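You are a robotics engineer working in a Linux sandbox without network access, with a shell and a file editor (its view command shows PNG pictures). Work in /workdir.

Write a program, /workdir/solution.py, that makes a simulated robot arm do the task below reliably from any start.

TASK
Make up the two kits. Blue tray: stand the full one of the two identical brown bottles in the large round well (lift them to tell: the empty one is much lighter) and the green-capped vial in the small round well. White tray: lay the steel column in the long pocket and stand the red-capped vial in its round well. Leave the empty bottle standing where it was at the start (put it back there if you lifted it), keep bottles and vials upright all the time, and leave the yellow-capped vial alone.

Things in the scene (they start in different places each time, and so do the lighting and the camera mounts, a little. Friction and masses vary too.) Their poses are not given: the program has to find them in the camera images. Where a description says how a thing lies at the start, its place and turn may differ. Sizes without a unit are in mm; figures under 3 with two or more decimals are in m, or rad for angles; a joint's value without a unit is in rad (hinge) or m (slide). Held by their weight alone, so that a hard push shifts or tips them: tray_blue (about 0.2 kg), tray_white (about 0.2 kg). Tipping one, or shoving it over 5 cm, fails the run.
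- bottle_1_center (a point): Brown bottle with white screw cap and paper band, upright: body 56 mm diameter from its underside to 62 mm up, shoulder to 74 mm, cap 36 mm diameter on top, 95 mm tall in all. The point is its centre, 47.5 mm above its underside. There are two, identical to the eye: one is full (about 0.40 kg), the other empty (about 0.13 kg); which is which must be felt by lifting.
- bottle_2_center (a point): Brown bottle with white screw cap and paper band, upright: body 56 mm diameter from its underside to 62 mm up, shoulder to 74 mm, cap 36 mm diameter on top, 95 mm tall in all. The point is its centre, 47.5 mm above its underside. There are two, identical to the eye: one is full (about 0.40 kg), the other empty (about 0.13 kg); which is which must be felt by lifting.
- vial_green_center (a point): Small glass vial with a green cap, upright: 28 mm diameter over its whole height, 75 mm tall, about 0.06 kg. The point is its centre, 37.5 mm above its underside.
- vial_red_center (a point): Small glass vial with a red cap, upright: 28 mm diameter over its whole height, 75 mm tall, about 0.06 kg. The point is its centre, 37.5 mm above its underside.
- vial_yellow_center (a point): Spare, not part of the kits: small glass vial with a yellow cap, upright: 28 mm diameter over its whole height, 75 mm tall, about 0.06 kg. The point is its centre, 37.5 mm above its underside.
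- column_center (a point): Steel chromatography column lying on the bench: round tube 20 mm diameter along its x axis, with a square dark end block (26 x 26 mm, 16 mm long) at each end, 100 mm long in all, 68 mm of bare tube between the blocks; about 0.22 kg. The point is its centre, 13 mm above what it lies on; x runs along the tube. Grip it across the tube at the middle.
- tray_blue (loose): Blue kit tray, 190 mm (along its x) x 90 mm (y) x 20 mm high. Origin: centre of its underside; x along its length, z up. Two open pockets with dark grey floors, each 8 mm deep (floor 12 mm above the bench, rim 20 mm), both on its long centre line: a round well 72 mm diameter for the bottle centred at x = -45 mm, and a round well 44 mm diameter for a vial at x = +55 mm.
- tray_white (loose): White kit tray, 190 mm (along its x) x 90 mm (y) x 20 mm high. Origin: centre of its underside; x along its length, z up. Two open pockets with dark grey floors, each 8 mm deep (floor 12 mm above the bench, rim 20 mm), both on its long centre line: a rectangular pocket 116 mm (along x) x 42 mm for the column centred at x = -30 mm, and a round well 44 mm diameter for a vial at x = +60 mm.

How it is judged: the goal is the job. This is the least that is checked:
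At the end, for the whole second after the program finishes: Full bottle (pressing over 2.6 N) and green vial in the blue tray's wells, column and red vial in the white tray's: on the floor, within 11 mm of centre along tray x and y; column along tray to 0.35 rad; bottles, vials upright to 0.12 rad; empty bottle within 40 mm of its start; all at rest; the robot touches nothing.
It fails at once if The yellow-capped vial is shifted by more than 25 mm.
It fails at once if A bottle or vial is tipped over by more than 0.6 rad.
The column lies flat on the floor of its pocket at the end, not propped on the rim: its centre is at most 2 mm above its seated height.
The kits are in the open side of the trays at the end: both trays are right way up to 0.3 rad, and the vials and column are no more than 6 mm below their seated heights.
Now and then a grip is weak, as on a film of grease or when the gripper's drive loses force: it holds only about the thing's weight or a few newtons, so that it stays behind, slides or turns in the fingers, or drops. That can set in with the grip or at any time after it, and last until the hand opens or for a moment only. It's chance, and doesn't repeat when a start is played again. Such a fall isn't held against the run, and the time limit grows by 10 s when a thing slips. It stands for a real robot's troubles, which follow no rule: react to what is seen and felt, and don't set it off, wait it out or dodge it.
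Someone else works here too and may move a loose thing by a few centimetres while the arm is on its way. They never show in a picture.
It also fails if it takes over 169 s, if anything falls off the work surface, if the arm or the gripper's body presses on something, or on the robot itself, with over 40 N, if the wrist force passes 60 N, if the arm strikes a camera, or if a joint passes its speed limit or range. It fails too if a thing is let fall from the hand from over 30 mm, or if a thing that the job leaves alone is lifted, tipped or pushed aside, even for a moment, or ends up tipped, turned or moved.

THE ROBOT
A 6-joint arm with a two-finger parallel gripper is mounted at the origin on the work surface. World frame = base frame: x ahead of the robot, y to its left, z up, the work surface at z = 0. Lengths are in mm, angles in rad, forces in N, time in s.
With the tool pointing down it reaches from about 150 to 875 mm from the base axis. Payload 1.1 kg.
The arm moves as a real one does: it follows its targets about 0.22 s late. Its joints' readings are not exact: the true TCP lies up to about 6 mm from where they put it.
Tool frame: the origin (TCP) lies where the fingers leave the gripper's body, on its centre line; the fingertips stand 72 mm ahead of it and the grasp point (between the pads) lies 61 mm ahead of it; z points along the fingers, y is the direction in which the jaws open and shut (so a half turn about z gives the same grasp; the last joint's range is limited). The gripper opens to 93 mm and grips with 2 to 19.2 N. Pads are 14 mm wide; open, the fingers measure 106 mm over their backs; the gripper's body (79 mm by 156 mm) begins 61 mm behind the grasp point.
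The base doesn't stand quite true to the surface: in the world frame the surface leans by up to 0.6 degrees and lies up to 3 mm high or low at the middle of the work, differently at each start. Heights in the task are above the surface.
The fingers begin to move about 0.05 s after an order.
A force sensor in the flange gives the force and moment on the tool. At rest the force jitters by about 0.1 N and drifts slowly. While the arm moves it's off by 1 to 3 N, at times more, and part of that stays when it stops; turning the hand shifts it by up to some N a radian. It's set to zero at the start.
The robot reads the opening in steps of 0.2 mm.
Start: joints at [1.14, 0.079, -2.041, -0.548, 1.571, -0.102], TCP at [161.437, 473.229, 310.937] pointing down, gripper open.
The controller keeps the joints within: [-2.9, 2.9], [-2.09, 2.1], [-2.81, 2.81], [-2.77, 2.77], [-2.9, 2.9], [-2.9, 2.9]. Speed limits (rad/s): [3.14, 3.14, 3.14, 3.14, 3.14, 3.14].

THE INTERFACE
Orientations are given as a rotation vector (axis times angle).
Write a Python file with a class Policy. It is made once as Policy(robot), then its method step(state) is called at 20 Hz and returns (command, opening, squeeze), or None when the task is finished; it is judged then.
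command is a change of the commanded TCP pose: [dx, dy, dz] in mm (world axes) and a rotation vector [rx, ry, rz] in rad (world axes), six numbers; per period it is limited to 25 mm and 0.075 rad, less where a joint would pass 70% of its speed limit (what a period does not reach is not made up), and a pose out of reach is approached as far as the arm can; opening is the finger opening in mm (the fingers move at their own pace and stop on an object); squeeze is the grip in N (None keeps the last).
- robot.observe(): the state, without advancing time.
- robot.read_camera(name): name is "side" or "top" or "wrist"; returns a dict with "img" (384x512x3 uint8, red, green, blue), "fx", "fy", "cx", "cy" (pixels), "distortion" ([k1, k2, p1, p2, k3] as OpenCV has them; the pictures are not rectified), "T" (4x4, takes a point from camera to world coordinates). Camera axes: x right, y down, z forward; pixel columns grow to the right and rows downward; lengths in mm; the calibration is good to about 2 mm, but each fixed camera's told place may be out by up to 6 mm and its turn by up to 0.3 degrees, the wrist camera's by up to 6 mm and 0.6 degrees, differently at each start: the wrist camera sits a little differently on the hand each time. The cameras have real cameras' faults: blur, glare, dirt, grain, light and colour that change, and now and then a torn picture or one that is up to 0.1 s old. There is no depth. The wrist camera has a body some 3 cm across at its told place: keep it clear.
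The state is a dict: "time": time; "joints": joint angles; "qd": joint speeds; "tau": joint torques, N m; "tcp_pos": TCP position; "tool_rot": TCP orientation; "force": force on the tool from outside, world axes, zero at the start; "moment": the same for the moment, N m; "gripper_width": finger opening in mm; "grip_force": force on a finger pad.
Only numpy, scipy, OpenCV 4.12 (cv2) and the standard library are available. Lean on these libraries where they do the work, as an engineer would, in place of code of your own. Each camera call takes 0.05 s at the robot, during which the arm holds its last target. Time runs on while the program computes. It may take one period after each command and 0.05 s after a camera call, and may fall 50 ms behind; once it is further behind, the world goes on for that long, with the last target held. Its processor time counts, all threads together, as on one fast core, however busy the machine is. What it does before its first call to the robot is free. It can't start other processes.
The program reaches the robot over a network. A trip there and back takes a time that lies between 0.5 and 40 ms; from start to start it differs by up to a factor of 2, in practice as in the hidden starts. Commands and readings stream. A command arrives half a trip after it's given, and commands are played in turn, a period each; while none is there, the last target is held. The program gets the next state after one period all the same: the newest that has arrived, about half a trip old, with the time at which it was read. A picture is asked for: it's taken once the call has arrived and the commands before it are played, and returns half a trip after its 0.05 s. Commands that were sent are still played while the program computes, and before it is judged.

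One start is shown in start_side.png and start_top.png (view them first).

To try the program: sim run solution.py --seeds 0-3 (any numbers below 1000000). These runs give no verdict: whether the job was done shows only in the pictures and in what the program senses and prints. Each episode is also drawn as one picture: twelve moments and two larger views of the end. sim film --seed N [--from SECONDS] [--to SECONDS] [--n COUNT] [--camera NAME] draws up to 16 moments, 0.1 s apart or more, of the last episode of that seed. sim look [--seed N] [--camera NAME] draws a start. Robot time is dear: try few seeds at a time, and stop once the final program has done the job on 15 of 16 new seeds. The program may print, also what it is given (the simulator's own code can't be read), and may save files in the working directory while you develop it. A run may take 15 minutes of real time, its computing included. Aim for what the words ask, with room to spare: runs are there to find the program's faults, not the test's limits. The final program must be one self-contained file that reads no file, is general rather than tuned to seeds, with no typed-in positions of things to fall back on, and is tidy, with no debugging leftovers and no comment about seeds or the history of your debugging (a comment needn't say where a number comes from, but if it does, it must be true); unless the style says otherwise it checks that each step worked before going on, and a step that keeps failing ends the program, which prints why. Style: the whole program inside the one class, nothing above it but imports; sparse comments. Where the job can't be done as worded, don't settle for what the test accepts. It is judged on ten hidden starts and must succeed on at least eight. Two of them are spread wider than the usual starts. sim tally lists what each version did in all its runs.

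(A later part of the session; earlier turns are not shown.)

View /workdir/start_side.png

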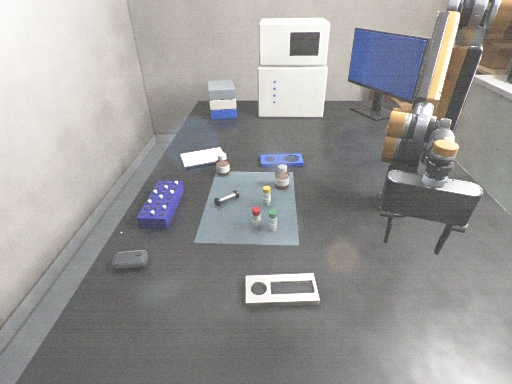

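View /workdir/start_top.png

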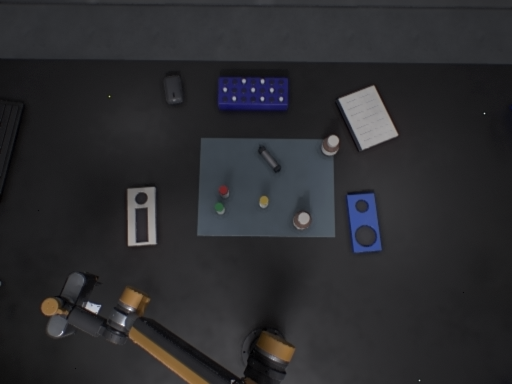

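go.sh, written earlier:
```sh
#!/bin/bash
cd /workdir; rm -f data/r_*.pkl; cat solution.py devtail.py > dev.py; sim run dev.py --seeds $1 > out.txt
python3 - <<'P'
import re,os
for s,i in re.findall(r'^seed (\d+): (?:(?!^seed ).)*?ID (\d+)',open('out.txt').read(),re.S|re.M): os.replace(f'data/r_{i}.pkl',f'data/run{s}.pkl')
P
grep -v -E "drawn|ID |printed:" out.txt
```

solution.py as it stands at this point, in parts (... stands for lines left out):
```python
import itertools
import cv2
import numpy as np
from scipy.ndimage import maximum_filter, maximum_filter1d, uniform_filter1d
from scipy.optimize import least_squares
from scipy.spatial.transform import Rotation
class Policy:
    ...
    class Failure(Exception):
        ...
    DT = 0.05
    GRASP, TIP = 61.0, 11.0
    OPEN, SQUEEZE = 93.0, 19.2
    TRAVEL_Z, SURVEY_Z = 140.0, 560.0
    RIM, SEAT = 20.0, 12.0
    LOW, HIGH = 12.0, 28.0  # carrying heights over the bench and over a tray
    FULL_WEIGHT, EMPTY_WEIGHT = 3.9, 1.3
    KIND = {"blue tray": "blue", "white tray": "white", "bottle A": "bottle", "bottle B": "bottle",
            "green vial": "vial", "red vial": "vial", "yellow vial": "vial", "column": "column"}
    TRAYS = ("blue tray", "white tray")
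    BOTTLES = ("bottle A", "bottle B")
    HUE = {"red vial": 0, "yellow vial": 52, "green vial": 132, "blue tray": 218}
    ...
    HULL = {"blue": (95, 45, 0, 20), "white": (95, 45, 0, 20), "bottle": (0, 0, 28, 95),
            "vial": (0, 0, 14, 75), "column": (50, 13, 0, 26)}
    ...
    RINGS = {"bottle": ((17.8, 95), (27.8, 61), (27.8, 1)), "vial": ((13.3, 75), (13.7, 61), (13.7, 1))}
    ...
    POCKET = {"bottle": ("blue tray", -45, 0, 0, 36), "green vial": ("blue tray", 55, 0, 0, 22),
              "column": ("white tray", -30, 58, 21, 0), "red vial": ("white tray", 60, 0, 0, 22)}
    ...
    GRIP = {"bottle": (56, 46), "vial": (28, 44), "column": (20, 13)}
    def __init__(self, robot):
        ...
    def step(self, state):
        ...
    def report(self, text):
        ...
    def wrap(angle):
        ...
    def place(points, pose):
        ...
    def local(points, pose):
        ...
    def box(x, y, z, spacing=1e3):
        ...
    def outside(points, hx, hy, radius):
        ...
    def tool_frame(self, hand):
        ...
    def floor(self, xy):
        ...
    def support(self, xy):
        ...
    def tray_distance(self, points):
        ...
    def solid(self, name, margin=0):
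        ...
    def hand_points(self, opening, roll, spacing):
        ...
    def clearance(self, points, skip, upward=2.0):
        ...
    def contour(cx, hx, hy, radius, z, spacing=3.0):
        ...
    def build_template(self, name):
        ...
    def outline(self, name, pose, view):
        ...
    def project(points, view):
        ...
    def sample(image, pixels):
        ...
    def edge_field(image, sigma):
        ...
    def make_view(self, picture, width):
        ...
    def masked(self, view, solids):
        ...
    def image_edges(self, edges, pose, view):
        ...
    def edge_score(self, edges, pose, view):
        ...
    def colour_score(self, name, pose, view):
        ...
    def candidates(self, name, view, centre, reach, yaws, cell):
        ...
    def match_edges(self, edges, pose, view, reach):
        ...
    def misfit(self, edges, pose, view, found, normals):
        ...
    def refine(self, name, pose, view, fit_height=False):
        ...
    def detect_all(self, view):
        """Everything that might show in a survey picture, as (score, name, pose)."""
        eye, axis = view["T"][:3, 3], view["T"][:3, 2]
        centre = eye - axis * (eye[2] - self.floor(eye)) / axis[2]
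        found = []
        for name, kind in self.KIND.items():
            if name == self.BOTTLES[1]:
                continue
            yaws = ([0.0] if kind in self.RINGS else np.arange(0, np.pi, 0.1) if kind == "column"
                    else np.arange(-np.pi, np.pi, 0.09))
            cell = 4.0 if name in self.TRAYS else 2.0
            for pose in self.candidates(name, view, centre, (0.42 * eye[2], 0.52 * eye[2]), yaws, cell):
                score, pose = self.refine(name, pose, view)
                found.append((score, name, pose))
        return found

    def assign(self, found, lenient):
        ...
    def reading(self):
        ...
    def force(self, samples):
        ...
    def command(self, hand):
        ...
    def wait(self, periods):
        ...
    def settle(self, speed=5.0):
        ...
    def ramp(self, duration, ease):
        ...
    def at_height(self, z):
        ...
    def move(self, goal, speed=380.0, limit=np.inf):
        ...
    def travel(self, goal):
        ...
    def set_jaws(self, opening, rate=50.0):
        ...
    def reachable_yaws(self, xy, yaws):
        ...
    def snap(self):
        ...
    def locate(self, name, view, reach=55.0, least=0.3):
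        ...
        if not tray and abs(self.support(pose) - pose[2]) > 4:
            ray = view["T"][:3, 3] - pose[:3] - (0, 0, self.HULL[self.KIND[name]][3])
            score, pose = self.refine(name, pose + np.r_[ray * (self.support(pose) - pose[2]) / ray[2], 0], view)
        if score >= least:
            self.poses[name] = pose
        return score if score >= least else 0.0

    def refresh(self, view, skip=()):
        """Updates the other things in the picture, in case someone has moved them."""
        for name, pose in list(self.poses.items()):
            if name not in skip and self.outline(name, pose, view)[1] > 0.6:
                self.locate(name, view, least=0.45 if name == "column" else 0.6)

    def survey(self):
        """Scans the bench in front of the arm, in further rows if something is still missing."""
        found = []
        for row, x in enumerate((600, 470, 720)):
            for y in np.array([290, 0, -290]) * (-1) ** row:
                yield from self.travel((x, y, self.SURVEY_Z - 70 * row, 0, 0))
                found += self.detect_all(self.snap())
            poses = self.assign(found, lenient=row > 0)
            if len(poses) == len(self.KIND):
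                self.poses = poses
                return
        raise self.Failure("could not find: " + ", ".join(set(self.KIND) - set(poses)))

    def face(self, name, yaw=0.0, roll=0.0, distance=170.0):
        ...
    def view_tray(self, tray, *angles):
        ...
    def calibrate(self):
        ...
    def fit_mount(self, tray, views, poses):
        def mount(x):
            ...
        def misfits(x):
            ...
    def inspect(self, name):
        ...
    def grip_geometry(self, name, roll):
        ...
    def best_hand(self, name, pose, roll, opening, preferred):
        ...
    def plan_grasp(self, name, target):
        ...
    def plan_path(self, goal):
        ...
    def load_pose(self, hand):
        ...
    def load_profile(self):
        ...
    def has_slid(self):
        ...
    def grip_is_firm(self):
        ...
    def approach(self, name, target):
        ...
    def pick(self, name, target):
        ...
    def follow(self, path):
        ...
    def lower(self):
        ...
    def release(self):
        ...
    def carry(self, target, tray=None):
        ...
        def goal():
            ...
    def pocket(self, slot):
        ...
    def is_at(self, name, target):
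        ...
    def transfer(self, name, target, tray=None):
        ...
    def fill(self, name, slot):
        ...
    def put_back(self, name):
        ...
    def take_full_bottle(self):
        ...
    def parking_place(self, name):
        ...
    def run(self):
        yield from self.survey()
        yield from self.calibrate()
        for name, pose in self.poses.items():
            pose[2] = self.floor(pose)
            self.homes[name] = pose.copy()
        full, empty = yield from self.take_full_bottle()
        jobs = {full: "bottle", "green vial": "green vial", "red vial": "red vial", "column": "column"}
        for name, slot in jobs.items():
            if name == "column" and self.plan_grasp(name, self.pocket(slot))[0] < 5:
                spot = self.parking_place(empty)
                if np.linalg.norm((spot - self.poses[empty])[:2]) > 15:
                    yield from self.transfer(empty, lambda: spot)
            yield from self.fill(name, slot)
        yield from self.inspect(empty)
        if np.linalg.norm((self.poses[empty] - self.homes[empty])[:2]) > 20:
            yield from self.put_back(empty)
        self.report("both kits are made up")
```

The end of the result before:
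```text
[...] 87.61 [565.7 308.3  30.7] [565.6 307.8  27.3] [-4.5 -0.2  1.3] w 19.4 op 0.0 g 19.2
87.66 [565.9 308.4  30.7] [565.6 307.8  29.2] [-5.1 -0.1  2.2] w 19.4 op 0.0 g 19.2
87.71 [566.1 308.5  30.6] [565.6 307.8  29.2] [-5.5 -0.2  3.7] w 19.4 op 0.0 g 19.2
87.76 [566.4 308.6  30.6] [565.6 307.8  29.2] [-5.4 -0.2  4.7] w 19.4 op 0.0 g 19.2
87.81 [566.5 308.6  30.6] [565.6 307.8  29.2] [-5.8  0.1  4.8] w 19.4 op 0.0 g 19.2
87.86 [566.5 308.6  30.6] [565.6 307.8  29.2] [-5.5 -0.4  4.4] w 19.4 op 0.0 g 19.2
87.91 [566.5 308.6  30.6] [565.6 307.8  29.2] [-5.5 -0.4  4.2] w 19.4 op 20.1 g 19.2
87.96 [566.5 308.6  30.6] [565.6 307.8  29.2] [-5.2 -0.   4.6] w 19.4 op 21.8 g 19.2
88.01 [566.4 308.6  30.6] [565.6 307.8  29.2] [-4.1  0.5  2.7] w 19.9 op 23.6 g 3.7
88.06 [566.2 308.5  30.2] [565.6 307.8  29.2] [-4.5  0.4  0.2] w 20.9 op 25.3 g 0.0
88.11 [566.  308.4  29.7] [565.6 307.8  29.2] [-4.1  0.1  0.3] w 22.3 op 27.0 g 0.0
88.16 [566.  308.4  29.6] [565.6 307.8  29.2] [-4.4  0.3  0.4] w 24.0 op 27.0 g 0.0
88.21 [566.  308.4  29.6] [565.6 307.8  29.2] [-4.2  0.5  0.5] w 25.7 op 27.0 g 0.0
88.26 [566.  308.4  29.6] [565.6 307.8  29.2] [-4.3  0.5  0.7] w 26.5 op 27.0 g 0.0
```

```bash
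cd /workdir; python3 - <<'E'
s=open('solution.py').read()
def rep(a,b):
    global s
    assert s.count(a)==1,a
    s=s.replace(a,b)
rep('''        found = []
        for row, x in''','''        found, views = [], []
        for row, x in''')
rep('''                found += self.detect_all(self.snap())
''','''                views.append(self.snap())
                found += self.detect_all(views[-1])
''')
rep('''                self.poses = poses
                return
''','''                self.poses = poses
                return views
''')
rep('''        yield from self.survey()
        yield from self.calibrate()
''','''        views = yield from self.survey()
        yield from self.calibrate()
        for view in views:
            self.refresh(dict(view, T=view["told"] @ self.mount), self.TRAYS, reach=20)
''')
rep("def refresh(self, view, skip=()):","def refresh(self, view, skip, reach=55.0):")
rep("self.locate(name, view, least=0.45 if","self.locate(name, view, reach, least=0.45 if")
open('solution.py','w').write(s)
E
for s in 0 3 11 35; do ./go.sh $s; python3 tools.py txt $s | grep -v -E "prof -?[012] 0.[789]|least': 0.6" | cut -c1-170; done
```

```text
seed 0: ran (97.17 s, 7.93 s of it while the program computed)
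  peaks (forces smoothed over 0.04 s; joint_speed as a share of its limit): {'wrist_N': 11.26, 'joint_speed': 0.46}
     34.7 s: bottle A weighs 2.1 N
     39.0 s: bottle A in place, 1.4 mm off centre
     45.7 s: bottle B weighs 5.1 N
     52.8 s: bottle B in place, 0.9 mm off centre
     66.1 s: green vial in place, 0.6 mm off centre
     79.4 s: red vial in place, 0.8 mm off centre
     94.0 s: column in place, 1.4 mm off centre
     95.8 s: both kits are made up
1 run
  8.38 survey blue tray [408.  284.1   0.   -0.4] 0.82 false 0.28
  8.38 survey white tray [ 592.4 -303.9    0.     0.2] 0.77 false 0.45
  8.38 survey red vial [ 605.2 -160.6    0.     0. ] 0.68 false 0.00
  8.38 survey green vial [574.2 256.4   0.    0. ] 0.67 false 0.08
  8.38 survey yellow vial [650.    2.7   0.    0. ] 0.42 false 0.00
  8.38 survey bottle A [572.  -44.5   0.    0. ] 0.64 false 0.47
  8.38 survey column [411.1 -74.4   0.    0.7] 0.54 false 0.18
 16.23 survey blue tray [408.  284.1   0.   -0.4] 0.82 false 0.28
 16.23 survey white tray [ 592.4 -303.9    0.     0.2] 0.77 false 0.46
 16.23 survey red vial [ 605.2 -160.6    0.     0. ] 0.68 false 0.05
 16.23 survey green vial [574.2 256.4   0.    0. ] 0.67 false 0.08
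 16.23 survey yellow vial [650.    2.7   0.    0. ] 0.42 false 0.01
 16.23 survey bottle A [572.  -44.5   0.    0. ] 0.64 false 0.54
 16.23 survey column [413.5 -76.5   0.    0.7] 0.59 false 0.18
 16.23 survey bottle B [510.3  90.9   0.    0. ] 0.53 false 0.54
 19.27 locate blue tray 0.50 [414.3 274.9   0.   -0.4] d=[ 6.4 -9.2  0.  -0. ] {} pic7 0.05s
 20.74 locate blue tray 0.49 [412.2 275.3   0.   -0.4] d=[-2.1  0.4  0.   0. ] {} pic8 0.05s
 22.41 locate blue tray 0.52 [411.5 276.9   0.   -0.4] d=[-0.7  1.6  0.  -0. ] {} pic9 0.06s
 23.88 locate blue tray 0.53 [412.5 274.4   0.   -0.4] d=[ 1.  -2.5  0.  -0. ] {} pic10 0.04s
 23.88 mount True [-2.2 -4.6  4.7] [-0.05, 0.45, 0.01] [[414.5, 276.4, 11.2], [414.8, 275.9, 11.4], [412.7, 279.4, 11.5], [411.2, 278.6, 9.5]] [415.  278.9   5.4  -0.4]
 26.64 locate white tray 0.79 [ 594.1 -307.4    5.4    0.2] d=[ 1.7 -3.4  5.4  0. ] {} pic11 0.02s
 26.64 locate column 0.50 [418.7 -74.4   3.6   0.7] d=[5.2 2.1 3.6 0. ] {'least': 0.45} pic11 0.12s
 26.64 locate column 0.51 [419.1 -77.8   3.6   0.7] d=[ 0.5 -3.4  0.  -0. ] {'least': 0.45} pic11 0.12s
 26.64 locate column 0.53 [417.2 -81.2   3.6   0.7] d=[-1.9 -3.4 -0.   0. ] {'least': 0.45} pic11 0.13s
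 26.64 locate column 0.00 [417.2 -81.2   3.6   0.7] d=[0. 0. 0. 0.] {'least': 0.45} pic11 0.12s
 26.64 locate column 0.58 [418.  -78.    3.6   0.7] d=[ 0.8  3.2 -0.  -0. ] {'least': 0.45} pic11 0.12s
 29.39 locate bottle A 0.70 [573.5 -49.2   3.5   0. ] d=[-1.7 -3.2  0.   0. ] {} pic12 0.03s
 30.46 locate bottle A 0.69 [573.5 -49.3   3.5   0. ] d=[-0.  -0.1 -0.   0. ] {} pic13 0.04s
 32.23 approach bottle A True gap 56.0
 33.33 gripped bottle A off [ 0.4  0.  46.7] w 55.4 f 19.2 hand [573.49, -49.27, 49.5, 0.49, 0.0] pic14
 34.69 ** bottle A weighs 2.1 N
 36.66 lower 0.0
 38.96 locate bottle A 0.69 [576.7 -46.    3.5   0.5] d=[-0.1  0.2 -0.   0. ] {'reach': 56.666666666666664} pic16 0.02s
 38.96 ** bottle A in place, 1.4 mm off centre
 40.38 locate bottle B 0.67 [512.   87.4   4.3   0. ] d=[ 1.7 -3.5  0.   0. ] {} pic17 0.03s
 41.39 locate bottle B 0.65 [511.9  87.3   4.3   0. ] d=[-0.1 -0.1 -0.   0. ] {} pic18 0.04s
 43.16 approach bottle B True gap 51.8
 44.26 gripped bottle B off [ 0.5  0.  46.7] w 55.6 f 19.2 hand [511.95, 87.28, 50.28, 0.53, 0.0] pic19
 45.67 ** bottle B weighs 5.1 N
 45.67 path 258 vs 250 0.03s
 48.62 locate blue tray 0.74 [415.  278.7   5.4  -0.4] d=[ 0.  -0.2  0.   0. ] {'least': 0.4} pic26 0.01s
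 50.58 lower -0.2
 52.78 locate bottle B 0.52 [373.7 297.   17.6   0.5] d=[-0.1  0.2  0.3  0. ] {'reach': 56.666666666666664} pic27 0.04s
 52.78 ** bottle B in place, 0.9 mm off centre
 54.30 locate green vial 0.65 [578.5 251.1   5.    0. ] d=[ 0.2 -3.1  0.   0. ] {} pic28 0.03s
 55.51 locate green vial 0.58 [578.6 250.8   5.    0. ] d=[ 0.  -0.3 -0.   0. ] {} pic29 0.03s
 57.08 approach green vial True gap 19.7
 58.17 gripped green vial off [ 0.6  0.  44.8] w 27.3 f 19.2 hand [578.55, 250.83, 49.01, 0.6, 0.0] pic30
 59.14 path 152 vs 112 0.03s
 61.80 locate blue tray 0.66 [415.5 277.7   5.4  -0.4] d=[ 0.5 -1.6  0.   0. ] {'least': 0.4} pic35 0.04s
 63.87 lower -0.7
 66.12 locate green vial 0.70 [467.  258.   17.2   0.6] d=[-0.4  0.1  0.8  0. ] {'reach': 56.666666666666664} pic36 0.01s
 66.12 ** green vial in place, 0.6 mm off centre
 68.28 locate red vial 0.66 [ 608.  -164.4    2.9    0. ] d=[-0.4 -1.1 -0.   0. ] {} pic37 0.03s
 69.45 locate red vial 0.62 [ 608.1 -164.5    2.9    0. ] d=[ 0.1 -0.1 -0.   0. ] {} pic38 0.02s
 71.02 approach red vial True gap 26.6
 72.12 gripped red vial off [ 0.4  0.  44.8] w 27.3 f 19.2 hand [608.09, -164.46, 46.86, 0.27, 0.0] pic39
 73.08 path 140 vs 139 0.03s
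 75.14 locate white tray 0.66 [ 593.1 -307.9    2.2    0.2] d=[-0.5 -0.4  0.  -0. ] {'least': 0.4} pic44 0.06s
 77.11 lower 0.5
 79.36 locate red vial 0.70 [ 652.8 -297.8   14.1    0.3] d=[-0.   0.1 -0.4  0. ] {'reach': 56.666666666666664} pic45 0.02s
 79.36 ** red vial in place, 0.8 mm off centre
 81.22 locate column 0.56 [416.8 -79.9   3.6   0.7] d=[-1.3 -1.9  0.  -0. ] {} pic46 0.17s
 82.69 locate column 0.53 [417.  -79.7   3.6   0.7] d=[ 0.2  0.2 -0.  -0. ] {} pic47 0.16s
 84.52 approach column True gap 35.7
 85.62 gripped column off [ 0.6 -0.  16.2] w 19.4 f 19.2 hand [417.04, -79.69, 19.08, 0.73, 0.0] pic48
 86.53 path 277 vs 276 0.03s
 89.83 locate white tray 0.75 [ 593.3 -308.2    2.2    0.2] d=[-0.6 -0.3 -0.  -0. ] {'least': 0.4} pic49 0.01s
 91.75 lower 1.4
 93.95 locate column 0.62 [ 564.2 -314.9   14.2    0.2] d=[-1.  -0.  -1.4 -0. ] {'reach': 56.666666666666664} pic50 0.16s
 93.95 ** column in place, 1.4 mm off centre
 95.79 locate bottle A 0.70 [576.8 -46.1   3.5   0.5] d=[ 0.1 -0.1  0.   0. ] {'reach': 56.666666666666664} pic51 0.01s
 95.79 ** both kits are made up
seed 3: ran (81.15 s, 4.34 s of it while the program computed)
  peaks (forces smoothed over 0.04 s; joint_speed as a share of its limit): {'wrist_N': 10.83, 'joint_speed': 0.48}; upsets: ['bottle_1 was moved 25 mm at 10.9 s']
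     27.2 s: bottle B weighs 4.8 N
     34.0 s: bottle B in place, 2.5 mm off centre
     49.4 s: green vial in place, 2.4 mm off centre
     63.2 s: red vial in place, 3.3 mm off centre
     77.5 s: column in place, 3.8 mm off centre
     79.8 s: both kits are made up
1 run
  8.39 survey blue tray [ 439.6 -242.6    0.     0.1] 0.92 false 0.37
  8.39 survey white tray [487.3 231.4   0.   -0.3] 0.94 false 0.48
  8.39 survey red vial [632.  175.7   0.    0. ] 0.88 false 0.18
  8.39 survey yellow vial [418.1   8.6   0.    0. ] 0.85 false 0.00
  8.39 survey green vial [432.6  68.5   0.    0. ] 0.83 false 0.00
  8.39 survey bottle A [ 664.6 -111.     0.     0. ] 0.86 false 0.59
  8.39 survey bottle B [ 521.  -122.9    0.     0. ] 0.79 false 0.59
  8.39 survey column [560.4  86.1   0.    0.8] 0.47 false 0.30
 11.72 locate blue tray 0.89 [ 438.4 -245.3    0.     0.1] d=[-1.2 -2.7  0.  -0. ] {} pic4 0.02s
 13.20 locate blue tray 0.85 [ 439.  -246.5    0.     0.1] d=[ 0.6 -1.2  0.   0. ] {} pic5 0.02s
 14.93 locate blue tray 0.85 [ 440.4 -245.7    0.     0.1] d=[1.4 0.9 0.  0. ] {} pic6 0.01s
 16.46 locate blue tray 0.90 [ 440.4 -244.2    0.     0.1] d=[-0.   1.4  0.  -0. ] {} pic7 0.01s
 16.46 mount True [-4.3 -3.4  6.3] [-0.32, 1.0, 0.45] [[439.2, -245.1, 3.4], [439.8, -247.8, 3.9], [441.0, -246.7, 3.4], [440.6, -244.0, 1.0]] [ 439.2 -246.6   -2.9    0.
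 18.59 locate white tray 0.92 [487.5 226.3  -2.9  -0.3] d=[ 0.2 -5.  -2.9  0. ] {} pic8 0.01s
 18.59 locate column 0.46 [557.6  78.   -1.6   0.8] d=[-2.8 -8.  -1.6  0. ] {'least': 0.45} pic8 0.08s
 18.59 locate column 0.00 [557.6  78.   -1.6   0.8] d=[0. 0. 0. 0.] {'least': 0.45} pic8 0.12s
 20.92 locate bottle B 0.80 [ 507.7 -107.    -2.4    0. ] d=[-12.1  26.9   0.    0. ] {} pic9 0.03s
 21.84 locate bottle B 0.76 [ 507.7 -107.    -2.4    0. ] d=[-0.   0.   0.1  0. ] {} pic10 0.01s
 22.92 locate bottle B 0.76 [ 507.8 -107.    -2.4    0. ] d=[0.1 0.  0.  0. ] {} pic11 0.01s
 24.69 approach bottle B True gap 46.8
 25.79 gripped bottle B off [-0.1  0.  46.8] w 55.4 f 19.2 hand [507.83, -106.96, 43.64, -0.59, 0.0] pic12
 27.22 ** bottle B weighs 4.8 N
 27.22 path 184 vs 181 0.03s
 29.57 locate blue tray 0.82 [ 440.2 -246.5   -2.9    0.1] d=[ 1.2 -1.1  0.   0. ] {'least': 0.4} pic17 0.01s
 31.80 lower -1.2
 34.05 locate bottle B 0.77 [ 396.8 -249.5    9.1   -0.6] d=[1.1 1.2 1.3 0. ] {'reach': 56.666666666666664} pic18 0.01s
 34.05 ** bottle B in place, 2.5 mm off centre
 35.88 locate green vial 0.73 [433.5  63.5  -1.8   0. ] d=[0.7 4.  0.  0. ] {} pic19 0.02s
 37.46 locate green vial 0.68 [433.1  64.8  -1.8   0. ] d=[-0.4  1.3  0.   0. ] {} pic20 0.04s
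 39.39 approach green vial True gap 16.0
 40.49 gripped green vial off [ 0.5  0.  44.8] w 27.3 f 19.2 hand [433.06, 64.79, 42.23, 0.18, 0.0] pic21
 41.47 path 331 vs 314 0.03s
 45.26 locate blue tray 0.84 [ 438.9 -244.3   -2.9    0.1] d=[-0.4  2.9 -0.  -0. ] {'least': 0.4} pic31 0.01s
 47.13 lower 1.5
 49.38 locate green vial 0.82 [ 493.8 -240.8    9.2    0.2] d=[-0.8  1.2 -1.4  0. ] {'reach': 56.666666666666664} pic32 0.01s
 49.38 ** green vial in place, 2.4 mm off centre
 51.56 locate red vial 0.80 [631.  171.9  -1.3   0. ] d=[-0.8  5.1  0.   0. ] {} pic33 0.04s
 52.84 locate red vial 0.71 [630.6 172.2  -1.3   0. ] d=[-0.4  0.3  0.   0. ] {} pic34 0.01s
 54.42 approach red vial True gap 26.6
 55.52 gripped red vial off [ 0.5  0.  44.7] w 27.4 f 19.2 hand [630.6, 172.21, 42.7, 0.6, 0.0] pic35
 56.50 path 95 vs 93 0.03s
 58.73 locate white tray 0.89 [487.  227.5  -1.2  -0.3] d=[-0.8  1.5  0.  -0. ] {'least': 0.4} pic39 0.02s
 60.92 lower -1.3
 63.22 locate column 0.72 [560.   80.3  -1.7   0.8] d=[ 2.4  2.3  0.  -0. ] {'least': 0.45} pic40 0.02s
 63.22 locate red vial 0.84 [544.5 212.7  10.8   0.6] d=[-0.5  1.3  1.3  0. ] {'reach': 56.666666666666664} pic40 0.01s
 63.22 ** red vial in place, 3.3 mm off centre
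 64.59 locate column 0.58 [560.5  81.5  -1.7   0.8] d=[0.5 1.2 0.  0. ] {} pic41 0.16s
 66.10 locate column 0.63 [560.   82.2  -1.7   0.8] d=[-0.6  0.7  0.   0. ] {} pic42 0.16s
 67.89 approach column True gap 33.8
 68.99 gripped column off [ 0.6 -0.  16.2] w 19.4 f 19.2 hand [559.97, 82.22, 13.84, 0.83, 0.0] pic43
 69.97 path 228 vs 182 0.05s
 73.22 locate white tray 0.75 [489.7 226.6  -1.2  -0.3] d=[ 1.3  0.2 -0.   0. ] {'least': 0.4} pic44 0.01s
 75.29 lower -1.1
 77.54 locate column 0.63 [462.8 239.1  10.9  -0.3] d=[ 0.5  3.3  1.2 -0. ] {'reach': 56.666666666666664} pic45 0.19s
 77.54 ** column in place, 3.8 mm off centre
 79.77 locate bottle A 0.79 [ 662.8 -115.5   -2.3    0. ] d=[-0.2  5.9  0.   0. ] {'reach': 56.666666666666664} pic46 0.03s
 79.77 ** both kits are made up
seed 11: ran (97.7 s, 4.99 s of it while the program computed)
  peaks (forces smoothed over 0.04 s; joint_speed as a share of its limit): {'wrist_N': 9.28, 'joint_speed': 0.45}
     27.5 s: bottle A weighs 1.9 N
     31.8 s: bottle A in place, 1.0 mm off centre
     38.8 s: bottle B weighs 4.5 N
     49.1 s: bottle B in place, 1.8 mm off centre
     63.4 s: green vial in place, 1.6 mm off centre
     79.3 s: red vial in place, 1.3 mm off centre
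     94.7 s: column in place, 1.0 mm off centre
     96.3 s: both kits are made up
1 run
  8.38 survey blue tray [477.3 374.4   0.   -0.4] 0.89 false 0.35
  8.38 survey white tray [ 572.7 -379.9    0.    -0.3] 0.92 false 0.26
  8.38 survey yellow vial [425.9  -1.6   0.    0. ] 0.74 false 0.00
  8.38 survey red vial [549.4  28.6   0.    0. ] 0.74 false 0.27
  8.38 survey green vial [495.3  53.6   0.    0. ] 0.69 false 0.00
  8.38 survey bottle A [ 569.7 -170.1    0.     0. ] 0.75 false 0.41
  8.38 survey bottle B [ 405.2 -190.3    0.     0. ] 0.72 false 0.41
  8.38 survey column [ 532.  -105.7    0.     0.2] 0.48 false 0.23
 11.55 locate white tray 0.86 [ 572.4 -378.2    0.    -0.3] d=[-0.3  1.8  0.   0. ] {} pic4 0.02s
 13.02 locate white tray 0.90 [ 571.2 -374.8    0.    -0.3] d=[-1.2  3.4  0.   0. ] {} pic5 0.01s
 14.73 locate white tray 0.89 [ 572.5 -370.6    0.    -0.3] d=[ 1.3  4.1  0.  -0. ] {} pic6 0.02s
 16.25 locate white tray 0.83 [ 570.2 -373.7    0.    -0.3] d=[-2.3 -3.1  0.  -0. ] {} pic7 0.02s
 16.25 mount True [-1.9 -6.2 -0.3] [-0.28, -0.08, -0.04] [[572.9, -378.0, 3.2], [571.3, -375.4, 1.8], [572.8, -371.1, 3.0], [571.1, -373.3, 2.8]] [ 576.2 -374.5    1.5   
 19.12 locate blue tray 0.82 [481.3 377.7   1.5  -0.4] d=[4.  3.3 1.5 0. ] {} pic8 0.01s
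 19.12 locate column 0.00 [ 532.  -105.7    0.     0.2] d=[0. 0. 0. 0.] {'least': 0.45} pic8 0.11s
 19.12 locate column 0.48 [ 535.  -103.1    0.7    0.2] d=[ 2.9  2.7  0.7 -0. ] {'least': 0.45} pic8 0.11s
 21.99 locate bottle A 0.65 [ 572.8 -163.9    0.9    0. ] d=[-0.2  3.7  0.   0. ] {} pic9 0.03s
 21.99 locate column 0.56 [ 536.1 -102.     0.7    0.3] d=[1.2 1.1 0.  0.1] {'least': 0.45} pic9 0.17s
 23.24 locate bottle A 0.60 [ 573.  -163.7    0.9    0. ] d=[ 0.2  0.2 -0.   0. ] {} pic10 0.03s
 25.01 approach bottle A True gap 18.4
 26.11 gripped bottle A off [ 0.4  0.  46.7] w 55.7 f 19.2 hand [573.02, -163.69, 46.88, 0.22, 0.0] pic11
 27.48 ** bottle A weighs 1.9 N
 29.49 lower 0.0
 31.79 locate column 0.48 [ 537.2 -101.5    0.7    0.3] d=[ 1.1  0.5 -0.  -0. ] {'least': 0.45} pic13 0.17s
 31.79 locate bottle A 0.70 [ 574.  -167.4    0.9    0.2] d=[-0.4  0.7 -0.   0. ] {'reach': 56.666666666666664} pic13 0.03s
 31.79 ** bottle A in place, 1.0 mm off centre
 33.45 locate bottle B 0.62 [ 408.4 -184.9    0.9    0. ] d=[-0.2  2.7  0.   0. ] {} pic14 0.03s
 34.52 locate bottle B 0.58 [ 408.5 -184.8    0.9    0. ] d=[ 0.1  0.1 -0.   0. ] {} pic15 0.03s
 36.28 approach bottle B True gap 73.8
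 37.38 gripped bottle B off [ 0.2  0.  46.7] w 55.4 f 19.2 hand [408.46, -184.83, 46.88, -0.05, 0.0] pic16
 38.80 ** bottle B weighs 4.5 N
 38.80 path 629 vs 580 0.04s
 44.98 locate blue tray 0.78 [481.6 378.1  -0.7  -0.4] d=[0.3 0.2 0.  0. ] {'least': 0.4} pic34 0.01s
 46.85 lower 0.9
 49.10 locate bottle B 0.69 [440.3 396.2  11.3  -0.1] d=[-0.7  0.9 -0.8  0. ] {'reach': 56.666666666666664} pic35 0.03s
 49.10 ** bottle B in place, 1.8 mm off centre
 51.02 locate green vial 0.66 [499.2  58.2   0.2   0. ] d=[0.8 1.7 0.  0. ] {} pic36 0.02s
 52.18 locate green vial 0.60 [499.5  58.3   0.2   0. ] d=[ 0.2  0.2 -0.   0. ] {} pic37 0.02s
 53.75 approach green vial True gap 36.1
 54.85 gripped green vial off [ 0.3  0.  44.8] w 27.3 f 19.2 hand [499.46, 58.31, 44.24, -0.1, 0.0] pic38
 55.82 path 302 vs 301 0.03s
 59.23 locate blue tray 0.80 [482.2 377.7  -0.7  -0.4] d=[ 1.3 -0.3  0.   0. ] {'least': 0.4} pic48 0.01s
 61.14 lower 0.8
 63.39 locate green vial 0.74 [533.  359.1  11.4  -0.1] d=[-1.1  0.9 -0.7  0. ] {'reach': 56.666666666666664} pic49 0.01s
 63.39 ** green vial in place, 1.6 mm off centre
 65.26 locate red vial 0.71 [553.6  33.3   0.3   0. ] d=[ 0.1  0.1 -0.   0. ] {} pic50 0.01s
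 65.26 locate column 0.00 [ 537.2 -101.5    0.7    0.3] d=[0. 0. 0. 0.] {'least': 0.45} pic50 0.18s
 66.58 locate red vial 0.64 [553.7  33.5   0.3   0. ] d=[ 0.1  0.2 -0.   0. ] {} pic51 0.03s
 68.15 approach red vial True gap 73.6
 69.25 gripped red vial off [ 0.4  0.  44.8] w 27.3 f 19.2 hand [553.72, 33.48, 44.33, 0.17, 0.0] pic52
 70.21 path 503 vs 433 0.03s
 75.28 locate white tray 0.84 [ 576.2 -373.     1.5   -0.3] d=[-0.   1.5  0.  -0. ] {'least': 0.4} pic67 0.01s
 77.10 lower 1.6
 79.35 locate red vial 0.71 [ 632.9 -391.5   13.5    0.2] d=[-1.   0.4 -1.6  0. ] {'reach': 56.666666666666664} pic68 0.01s
 79.35 ** red vial in place, 1.3 mm off centre
 81.16 locate column 0.52 [537.1 -98.3   0.7   0.2] d=[-0.   3.2 -0.  -0. ] {} pic69 0.16s
 82.70 locate column 0.52 [536.  -98.1   0.7   0.2] d=[-1.1  0.2 -0.  -0. ] {} pic70 0.16s
 84.47 approach column True gap 11.8
 85.37 gripped column off [ 0.7  1.9 19.9] w 19.4 f 19.2 hand [535.59, -96.26, 19.4, 0.22, -0.32] pic71
 86.33 path 392 vs 268 0.03s
 90.38 locate white tray 0.89 [ 577.1 -374.4    1.5   -0.3] d=[ 0.4 -0.   0.  -0. ] {'least': 0.4} pic72 0.01s
 92.34 lower 0.8
 94.69 locate column 0.52 [ 548.8 -366.    13.4   -0.3] d=[-1.3  0.6 -0.8  0. ] {'reach': 56.666666666666664} pic73 0.16s
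 94.69 ** column in place, 1.0 mm off centre
 96.33 locate bottle A 0.73 [ 574.2 -167.9    0.9    0.2] d=[ 0.5 -1.1 -0.   0. ] {'reach': 56.666666666666664} pic74 0.01s
 96.33 ** both kits are made up
seed 35: ran (137.36 s, 6.01 s of it while the program computed)
  peaks (forces smoothed over 0.04 s; joint_speed as a share of its limit): {'wrist_N': 12.52, 'joint_speed': 0.47}; upsets: ['bottle_1 was moved 22 mm at 10.9 s']
     27.1 s: bottle A weighs 2.7 N
     31.4 s: bottle A in place, 2.2 mm off centre
     41.0 s: the bottle B did not stay in the grip
     48.8 s: the bottle B did not stay in the grip
     55.9 s: bottle B weighs 4.8 N
     62.6 s: bottle B in place, 0.6 mm off centre
     78.0 s: green vial in place, 0.7 mm off centre
     94.3 s: red vial in place, 1.6 mm off centre
    107.1 s: bottle A in place, 1.2 mm off centre
    122.4 s: column in place, 2.9 mm off centre
    136.0 s: bottle A in place, 1.2 mm off centre
    136.0 s: both kits are made up
1 run
  8.38 survey blue tray [ 404.9 -280.8   -0.     0.4] 0.77 false 0.32
  8.38 survey white tray [508.  418.9   0.    0.3] 0.85 false 0.42
  8.38 survey yellow vial [589.1  -2.1  -0.    0. ] 0.70 false 0.00
  8.38 survey red vial [528.4 -40.2  -0.    0. ] 0.69 false 0.19
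  8.38 survey green vial [630.3  50.1   0.    0. ] 0.63 false 0.00
  8.38 survey bottle A [430.2  79.1  -0.    0. ] 0.63 false 0.48
  8.38 survey bottle B [ 411.4 -156.6   -0.     0. ] 0.57 false 0.48
  8.38 survey column [489.5  20.6   0.    1. ] 0.44 false 0.18
 11.68 locate blue tray 0.72 [ 401.2 -288.2    0.     0.4] d=[-3.7 -7.3  0.   0. ] {} pic4 0.04s
 13.16 locate blue tray 0.75 [ 401.9 -285.8    0.     0.4] d=[0.7 2.4 0.  0. ] {} pic5 0.01s
 14.82 locate blue tray 0.75 [ 404.5 -284.4    0.     0.4] d=[ 2.6  1.4  0.  -0. ] {} pic6 0.01s
 16.29 locate blue tray 0.60 [ 402.1 -285.2    0.     0.4] d=[-2.4 -0.8  0.  -0. ] {} pic7 0.05s
 16.29 mount True [-3.6 -3.  -1.7] [0.05, 0.74, 0.25] [[401.1, -288.2, -0.3], [402.0, -286.0, 0.6], [404.6, -284.3, -0.2], [401.4, -285.5, -1.8]] [ 404.7 -287.8    0.2   
 19.07 locate white tray 0.72 [511.2 413.4   0.2   0.3] d=[ 3.2 -5.5  0.2 -0. ] {} pic8 0.04s
 19.07 locate column 0.47 [492.4  14.7   2.3   1. ] d=[ 3.  -6.   2.3  0. ] {'least': 0.45} pic8 0.10s
 19.07 locate column 0.00 [492.4  14.7   2.3   1. ] d=[0. 0. 0. 0.] {'least': 0.45} pic8 0.08s
 19.07 locate column 0.00 [492.4  14.7   2.3   1. ] d=[0. 0. 0. 0.] {'least': 0.45} pic8 0.10s
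 21.66 locate bottle A 0.50 [433.   77.1   2.6   0. ] d=[-2.3  2.9  0.   0. ] {} pic9 0.02s
 21.66 locate column 0.00 [492.4  14.7   2.2   1. ] d=[0. 0. 0. 0.] {'least': 0.45} pic9 0.14s
 22.89 locate bottle A 0.46 [432.8  77.    2.6   0. ] d=[-0.2 -0.1  0.   0. ] {} pic10 0.02s
 24.66 approach bottle A True gap 45.1
 25.76 gripped bottle A off [ 0.1  0.  47. ] w 55.6 f 19.2 hand [432.84, 77.03, 48.6, -0.17, 0.0] pic11
 27.07 ** bottle A weighs 2.7 N
 29.10 lower -0.0
 31.40 locate column 0.00 [492.4  14.7   2.2   1. ] d=[0. 0. 0. 0.] {'least': 0.45} pic13 0.15s
 31.40 locate bottle A 0.56 [437.2  75.2   2.6  -0.2] d=[0.1 1.  0.  0. ] {'reach': 56.666666666666664} pic13 0.02s
 31.40 ** bottle A in place, 2.2 mm off centre
 33.19 locate bottle B 0.49 [ 415.1 -183.1    1.     0. ] d=[  3.7 -26.6   0.    0. ] {} pic14 0.04s
 34.01 locate bottle B 0.49 [ 415.2 -183.4    0.9    0. ] d=[ 0.2 -0.2 -0.2  0. ] {} pic15 0.03s
 35.03 locate bottle B 0.47 [ 415.3 -183.2    0.9    0. ] d=[ 0.   0.1 -0.   0. ] {} pic16 0.04s
 36.80 approach bottle B True gap 31.4
 37.90 gripped bottle B off [ 0.1  0.  47. ] w 55.9 f 12.9 hand [415.26, -183.24, 46.86, -0.34, 0.0] pic17
 39.27 prof -21 0.85 pic18
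 39.27 prof -21 0.85 pic19
 41.01 lower -2.1
 41.01 ** the bottle B did not stay in the grip
 42.86 locate bottle B 0.53 [ 415.4 -181.8    0.9   -0.3] d=[0.1 0.9 3.3 0. ] {} pic20 0.03s
 43.88 locate bottle B 0.49 [ 415.5 -181.6    0.9   -0.3] d=[0.1 0.2 0.  0. ] {} pic21 0.04s
 45.64 approach bottle B True gap 31.4
 46.74 gripped bottle B off [ 0.1  0.  47. ] w 55.3 f 19.2 hand [415.51, -181.56, 46.87, -0.33, 0.0] pic22
 48.11 prof -23 0.89 pic23
 48.11 prof -23 0.88 pic24
 48.80 lower 11.6
 48.80 ** the bottle B did not stay in the grip
 50.60 locate bottle B 0.54 [ 415.7 -180.1    0.9   -0.3] d=[-0.7  1.3 -9.6  0. ] {} pic25 0.03s
 51.62 locate bottle B 0.50 [ 415.7 -179.9    0.9   -0.3] d=[0.  0.2 0.  0. ] {} pic26 0.04s
 53.38 approach bottle B True gap 31.4
 54.48 gripped bottle B off [ 0.1  0.  47. ] w 55.3 f 19.2 hand [415.74, -179.89, 46.88, -0.33, 0.0] pic27
 55.91 ** bottle B weighs 4.8 N
 55.91 path 134 vs 134 0.00s
 58.36 locate blue tray 0.63 [ 404.4 -287.     0.2    0.4] d=[-0.6  0.3 -0.   0. ] {'least': 0.4} pic31 0.04s
 60.33 lower 0.5
 62.58 locate bottle B 0.59 [ 362.8 -303.4   12.    -0.3] d=[ 0.1  0.8 -0.5  0. ] {'reach': 56.666666666666664} pic32 0.02s
 62.58 ** bottle B in place, 0.6 mm off centre
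 64.75 locate green vial 0.50 [633.1  43.7   2.6   0. ] d=[-1.1  1.   0.   0. ] {} pic33 0.03s
 65.92 locate green vial 0.51 [632.9  43.8   2.6   0. ] d=[-0.1  0.1  0.   0. ] {} pic34 0.03s
 67.49 approach green vial True gap 19.6
 68.59 gripped green vial off [-0.  0. 45.] w 27.3 f 19.2 hand [632.95, 43.85, 46.58, -0.48, 0.0] pic35
 69.56 path 397 vs 359 0.03s
 73.82 locate blue tray 0.51 [ 404.6 -287.     0.2    0.4] d=[-0.1  1.  -0.  -0. ] {'least': 0.4} pic47 0.04s
 75.78 lower 0.4
 78.03 locate green vial 0.58 [ 456.9 -268.    12.3   -0.5] d=[ 0.5  0.7 -0.3  0. ] {'reach': 56.666666666666664} pic48 0.02s
 78.03 ** green vial in place, 0.7 mm off centre
 79.73 locate red vial 0.60 [530.3 -43.7   1.9   0. ] d=[-2.3  5.2  0.   0. ] {} pic49 0.04s
 79.73 locate column 0.00 [492.4  14.7   2.2   1. ] d=[0. 0. 0. 0.] {'least': 0.45} pic49 0.17s
 81.22 locate red vial 0.46 [530.  -43.6   1.9   0. ] d=[-0.3  0.2  0.   0. ] {} pic50 0.03s
 82.79 approach red vial True gap 27.4
 83.89 gripped red vial off [ 0.3  0.  45. ] w 27.3 f 19.2 hand [530.01, -43.58, 45.9, -0.08, 0.0] pic51
 84.86 path 487 vs 478 0.22s
 85.64 prof 0 0.69 pic54
 85.96 prof 0 0.64 pic55
 86.28 prof 0 0.66 pic56
 86.59 prof 0 0.65 pic57
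 86.92 prof 0 0.69 pic58
 87.23 prof 0 0.66 pic59
 87.55 prof 0 0.66 pic60
 87.87 prof 0 0.64 pic61
 88.19 prof 0 0.62 pic62
 88.51 prof 0 0.57 pic63
 88.83 prof 0 0.61 pic64
 89.15 prof 0 0.65 pic65
 90.12 locate white tray 0.67 [512.3 413.1   4.9   0.3] d=[ 0.2 -0.6  0.   0. ] {'least': 0.4} pic66 0.06s
 92.13 lower 0.0
 94.33 locate red vial 0.66 [569.9 434.5  17.1  -0.1] d=[0.3 0.7 0.1 0. ] {'reach': 56.666666666666664} pic67 0.02s
 94.33 ** red vial in place, 1.6 mm off centre
 96.35 locate bottle A 0.49 [436.5  75.8   2.6  -0.2] d=[-0.8  0.6  0.   0. ] {} pic68 0.02s
 96.35 locate column 0.00 [492.4  14.7   2.2   1. ] d=[0. 0. 0. 0.] {'least': 0.45} pic68 0.16s
 97.55 locate bottle A 0.47 [436.2  75.8   2.6  -0.2] d=[-0.3 -0.1  0.   0. ] {} pic69 0.02s
 99.32 approach bottle A True gap 20.9
100.42 gripped bottle A off [ 0.5  0.  47. ] w 55.4 f 19.2 hand [436.22, 75.77, 48.59, 0.6, 0.0] pic70
101.73 path 45 vs 45 0.03s
104.84 lower -0.1
107.14 locate column 0.00 [492.4  14.7   2.2   1. ] d=[0. 0. 0. 0.] {'least': 0.45} pic74 0.16s
107.14 locate bottle A 0.55 [398.9 101.4   2.7   0.6] d=[-0.8  0.6  0.2  0. ] {'reach': 56.666666666666664} pic74 0.02s
107.14 ** bottle A in place, 1.2 mm off centre
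108.63 locate column 0.44 [490.3  14.7   2.2   1. ] d=[-2.1 -0.   0.   0. ] {} pic75 0.18s
110.15 locate column 0.43 [489.5  14.9   2.2   1. ] d=[-0.8  0.2 -0.  -0. ] {} pic76 0.17s
111.97 approach column True gap 9.9
113.02 gripped column off [ 0.6  0.5 17.9] w 19.4 f 19.2 hand [489.12, 15.12, 19.04, 1.0, -0.12] pic77
113.93 path 421 vs 389 0.03s
118.18 locate white tray 0.81 [512.2 414.1   4.9   0.3] d=[-0.4  0.6  0.  -0. ] {'least': 0.4} pic78 0.01s
120.20 lower -0.0
122.40 locate column 0.43 [484.9 407.   16.8   0.3] d=[-0.   1.2  0.1  0. ] {'reach': 56.666666666666664} pic79 0.18s
122.40 ** column in place, 2.9 mm off centre
124.33 locate bottle A 0.53 [399.2 101.4   2.7   0.6] d=[ 0.3 -0.   0.   0. ] {'reach': 56.666666666666664} pic80 0.03s
125.40 locate bottle A 0.47 [398.6 101.5   2.7   0.6] d=[-0.6  0.   0.   0. ] {} pic81 0.03s
126.37 locate bottle A 0.46 [398.4 101.6   2.7   0.6] d=[-0.2  0.2 -0.   0. ] {} pic82 0.02s
128.13 approach bottle A True gap 74.1
129.23 gripped bottle A off [ 0.5  0.  47. ] w 55.3 f 19.2 hand [398.42, 101.64, 48.72, 0.57, 0.0] pic83
130.56 path 46 vs 46 0.00s
133.68 lower 0.1
135.98 locate bottle A 0.53 [436.4  74.6   2.6   0.6] d=[-1.   0.6 -0.1  0. ] {'reach': 56.666666666666664} pic88 0.03s
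135.98 ** bottle A in place, 1.2 mm off centre
135.98 ** both kits are made up
```

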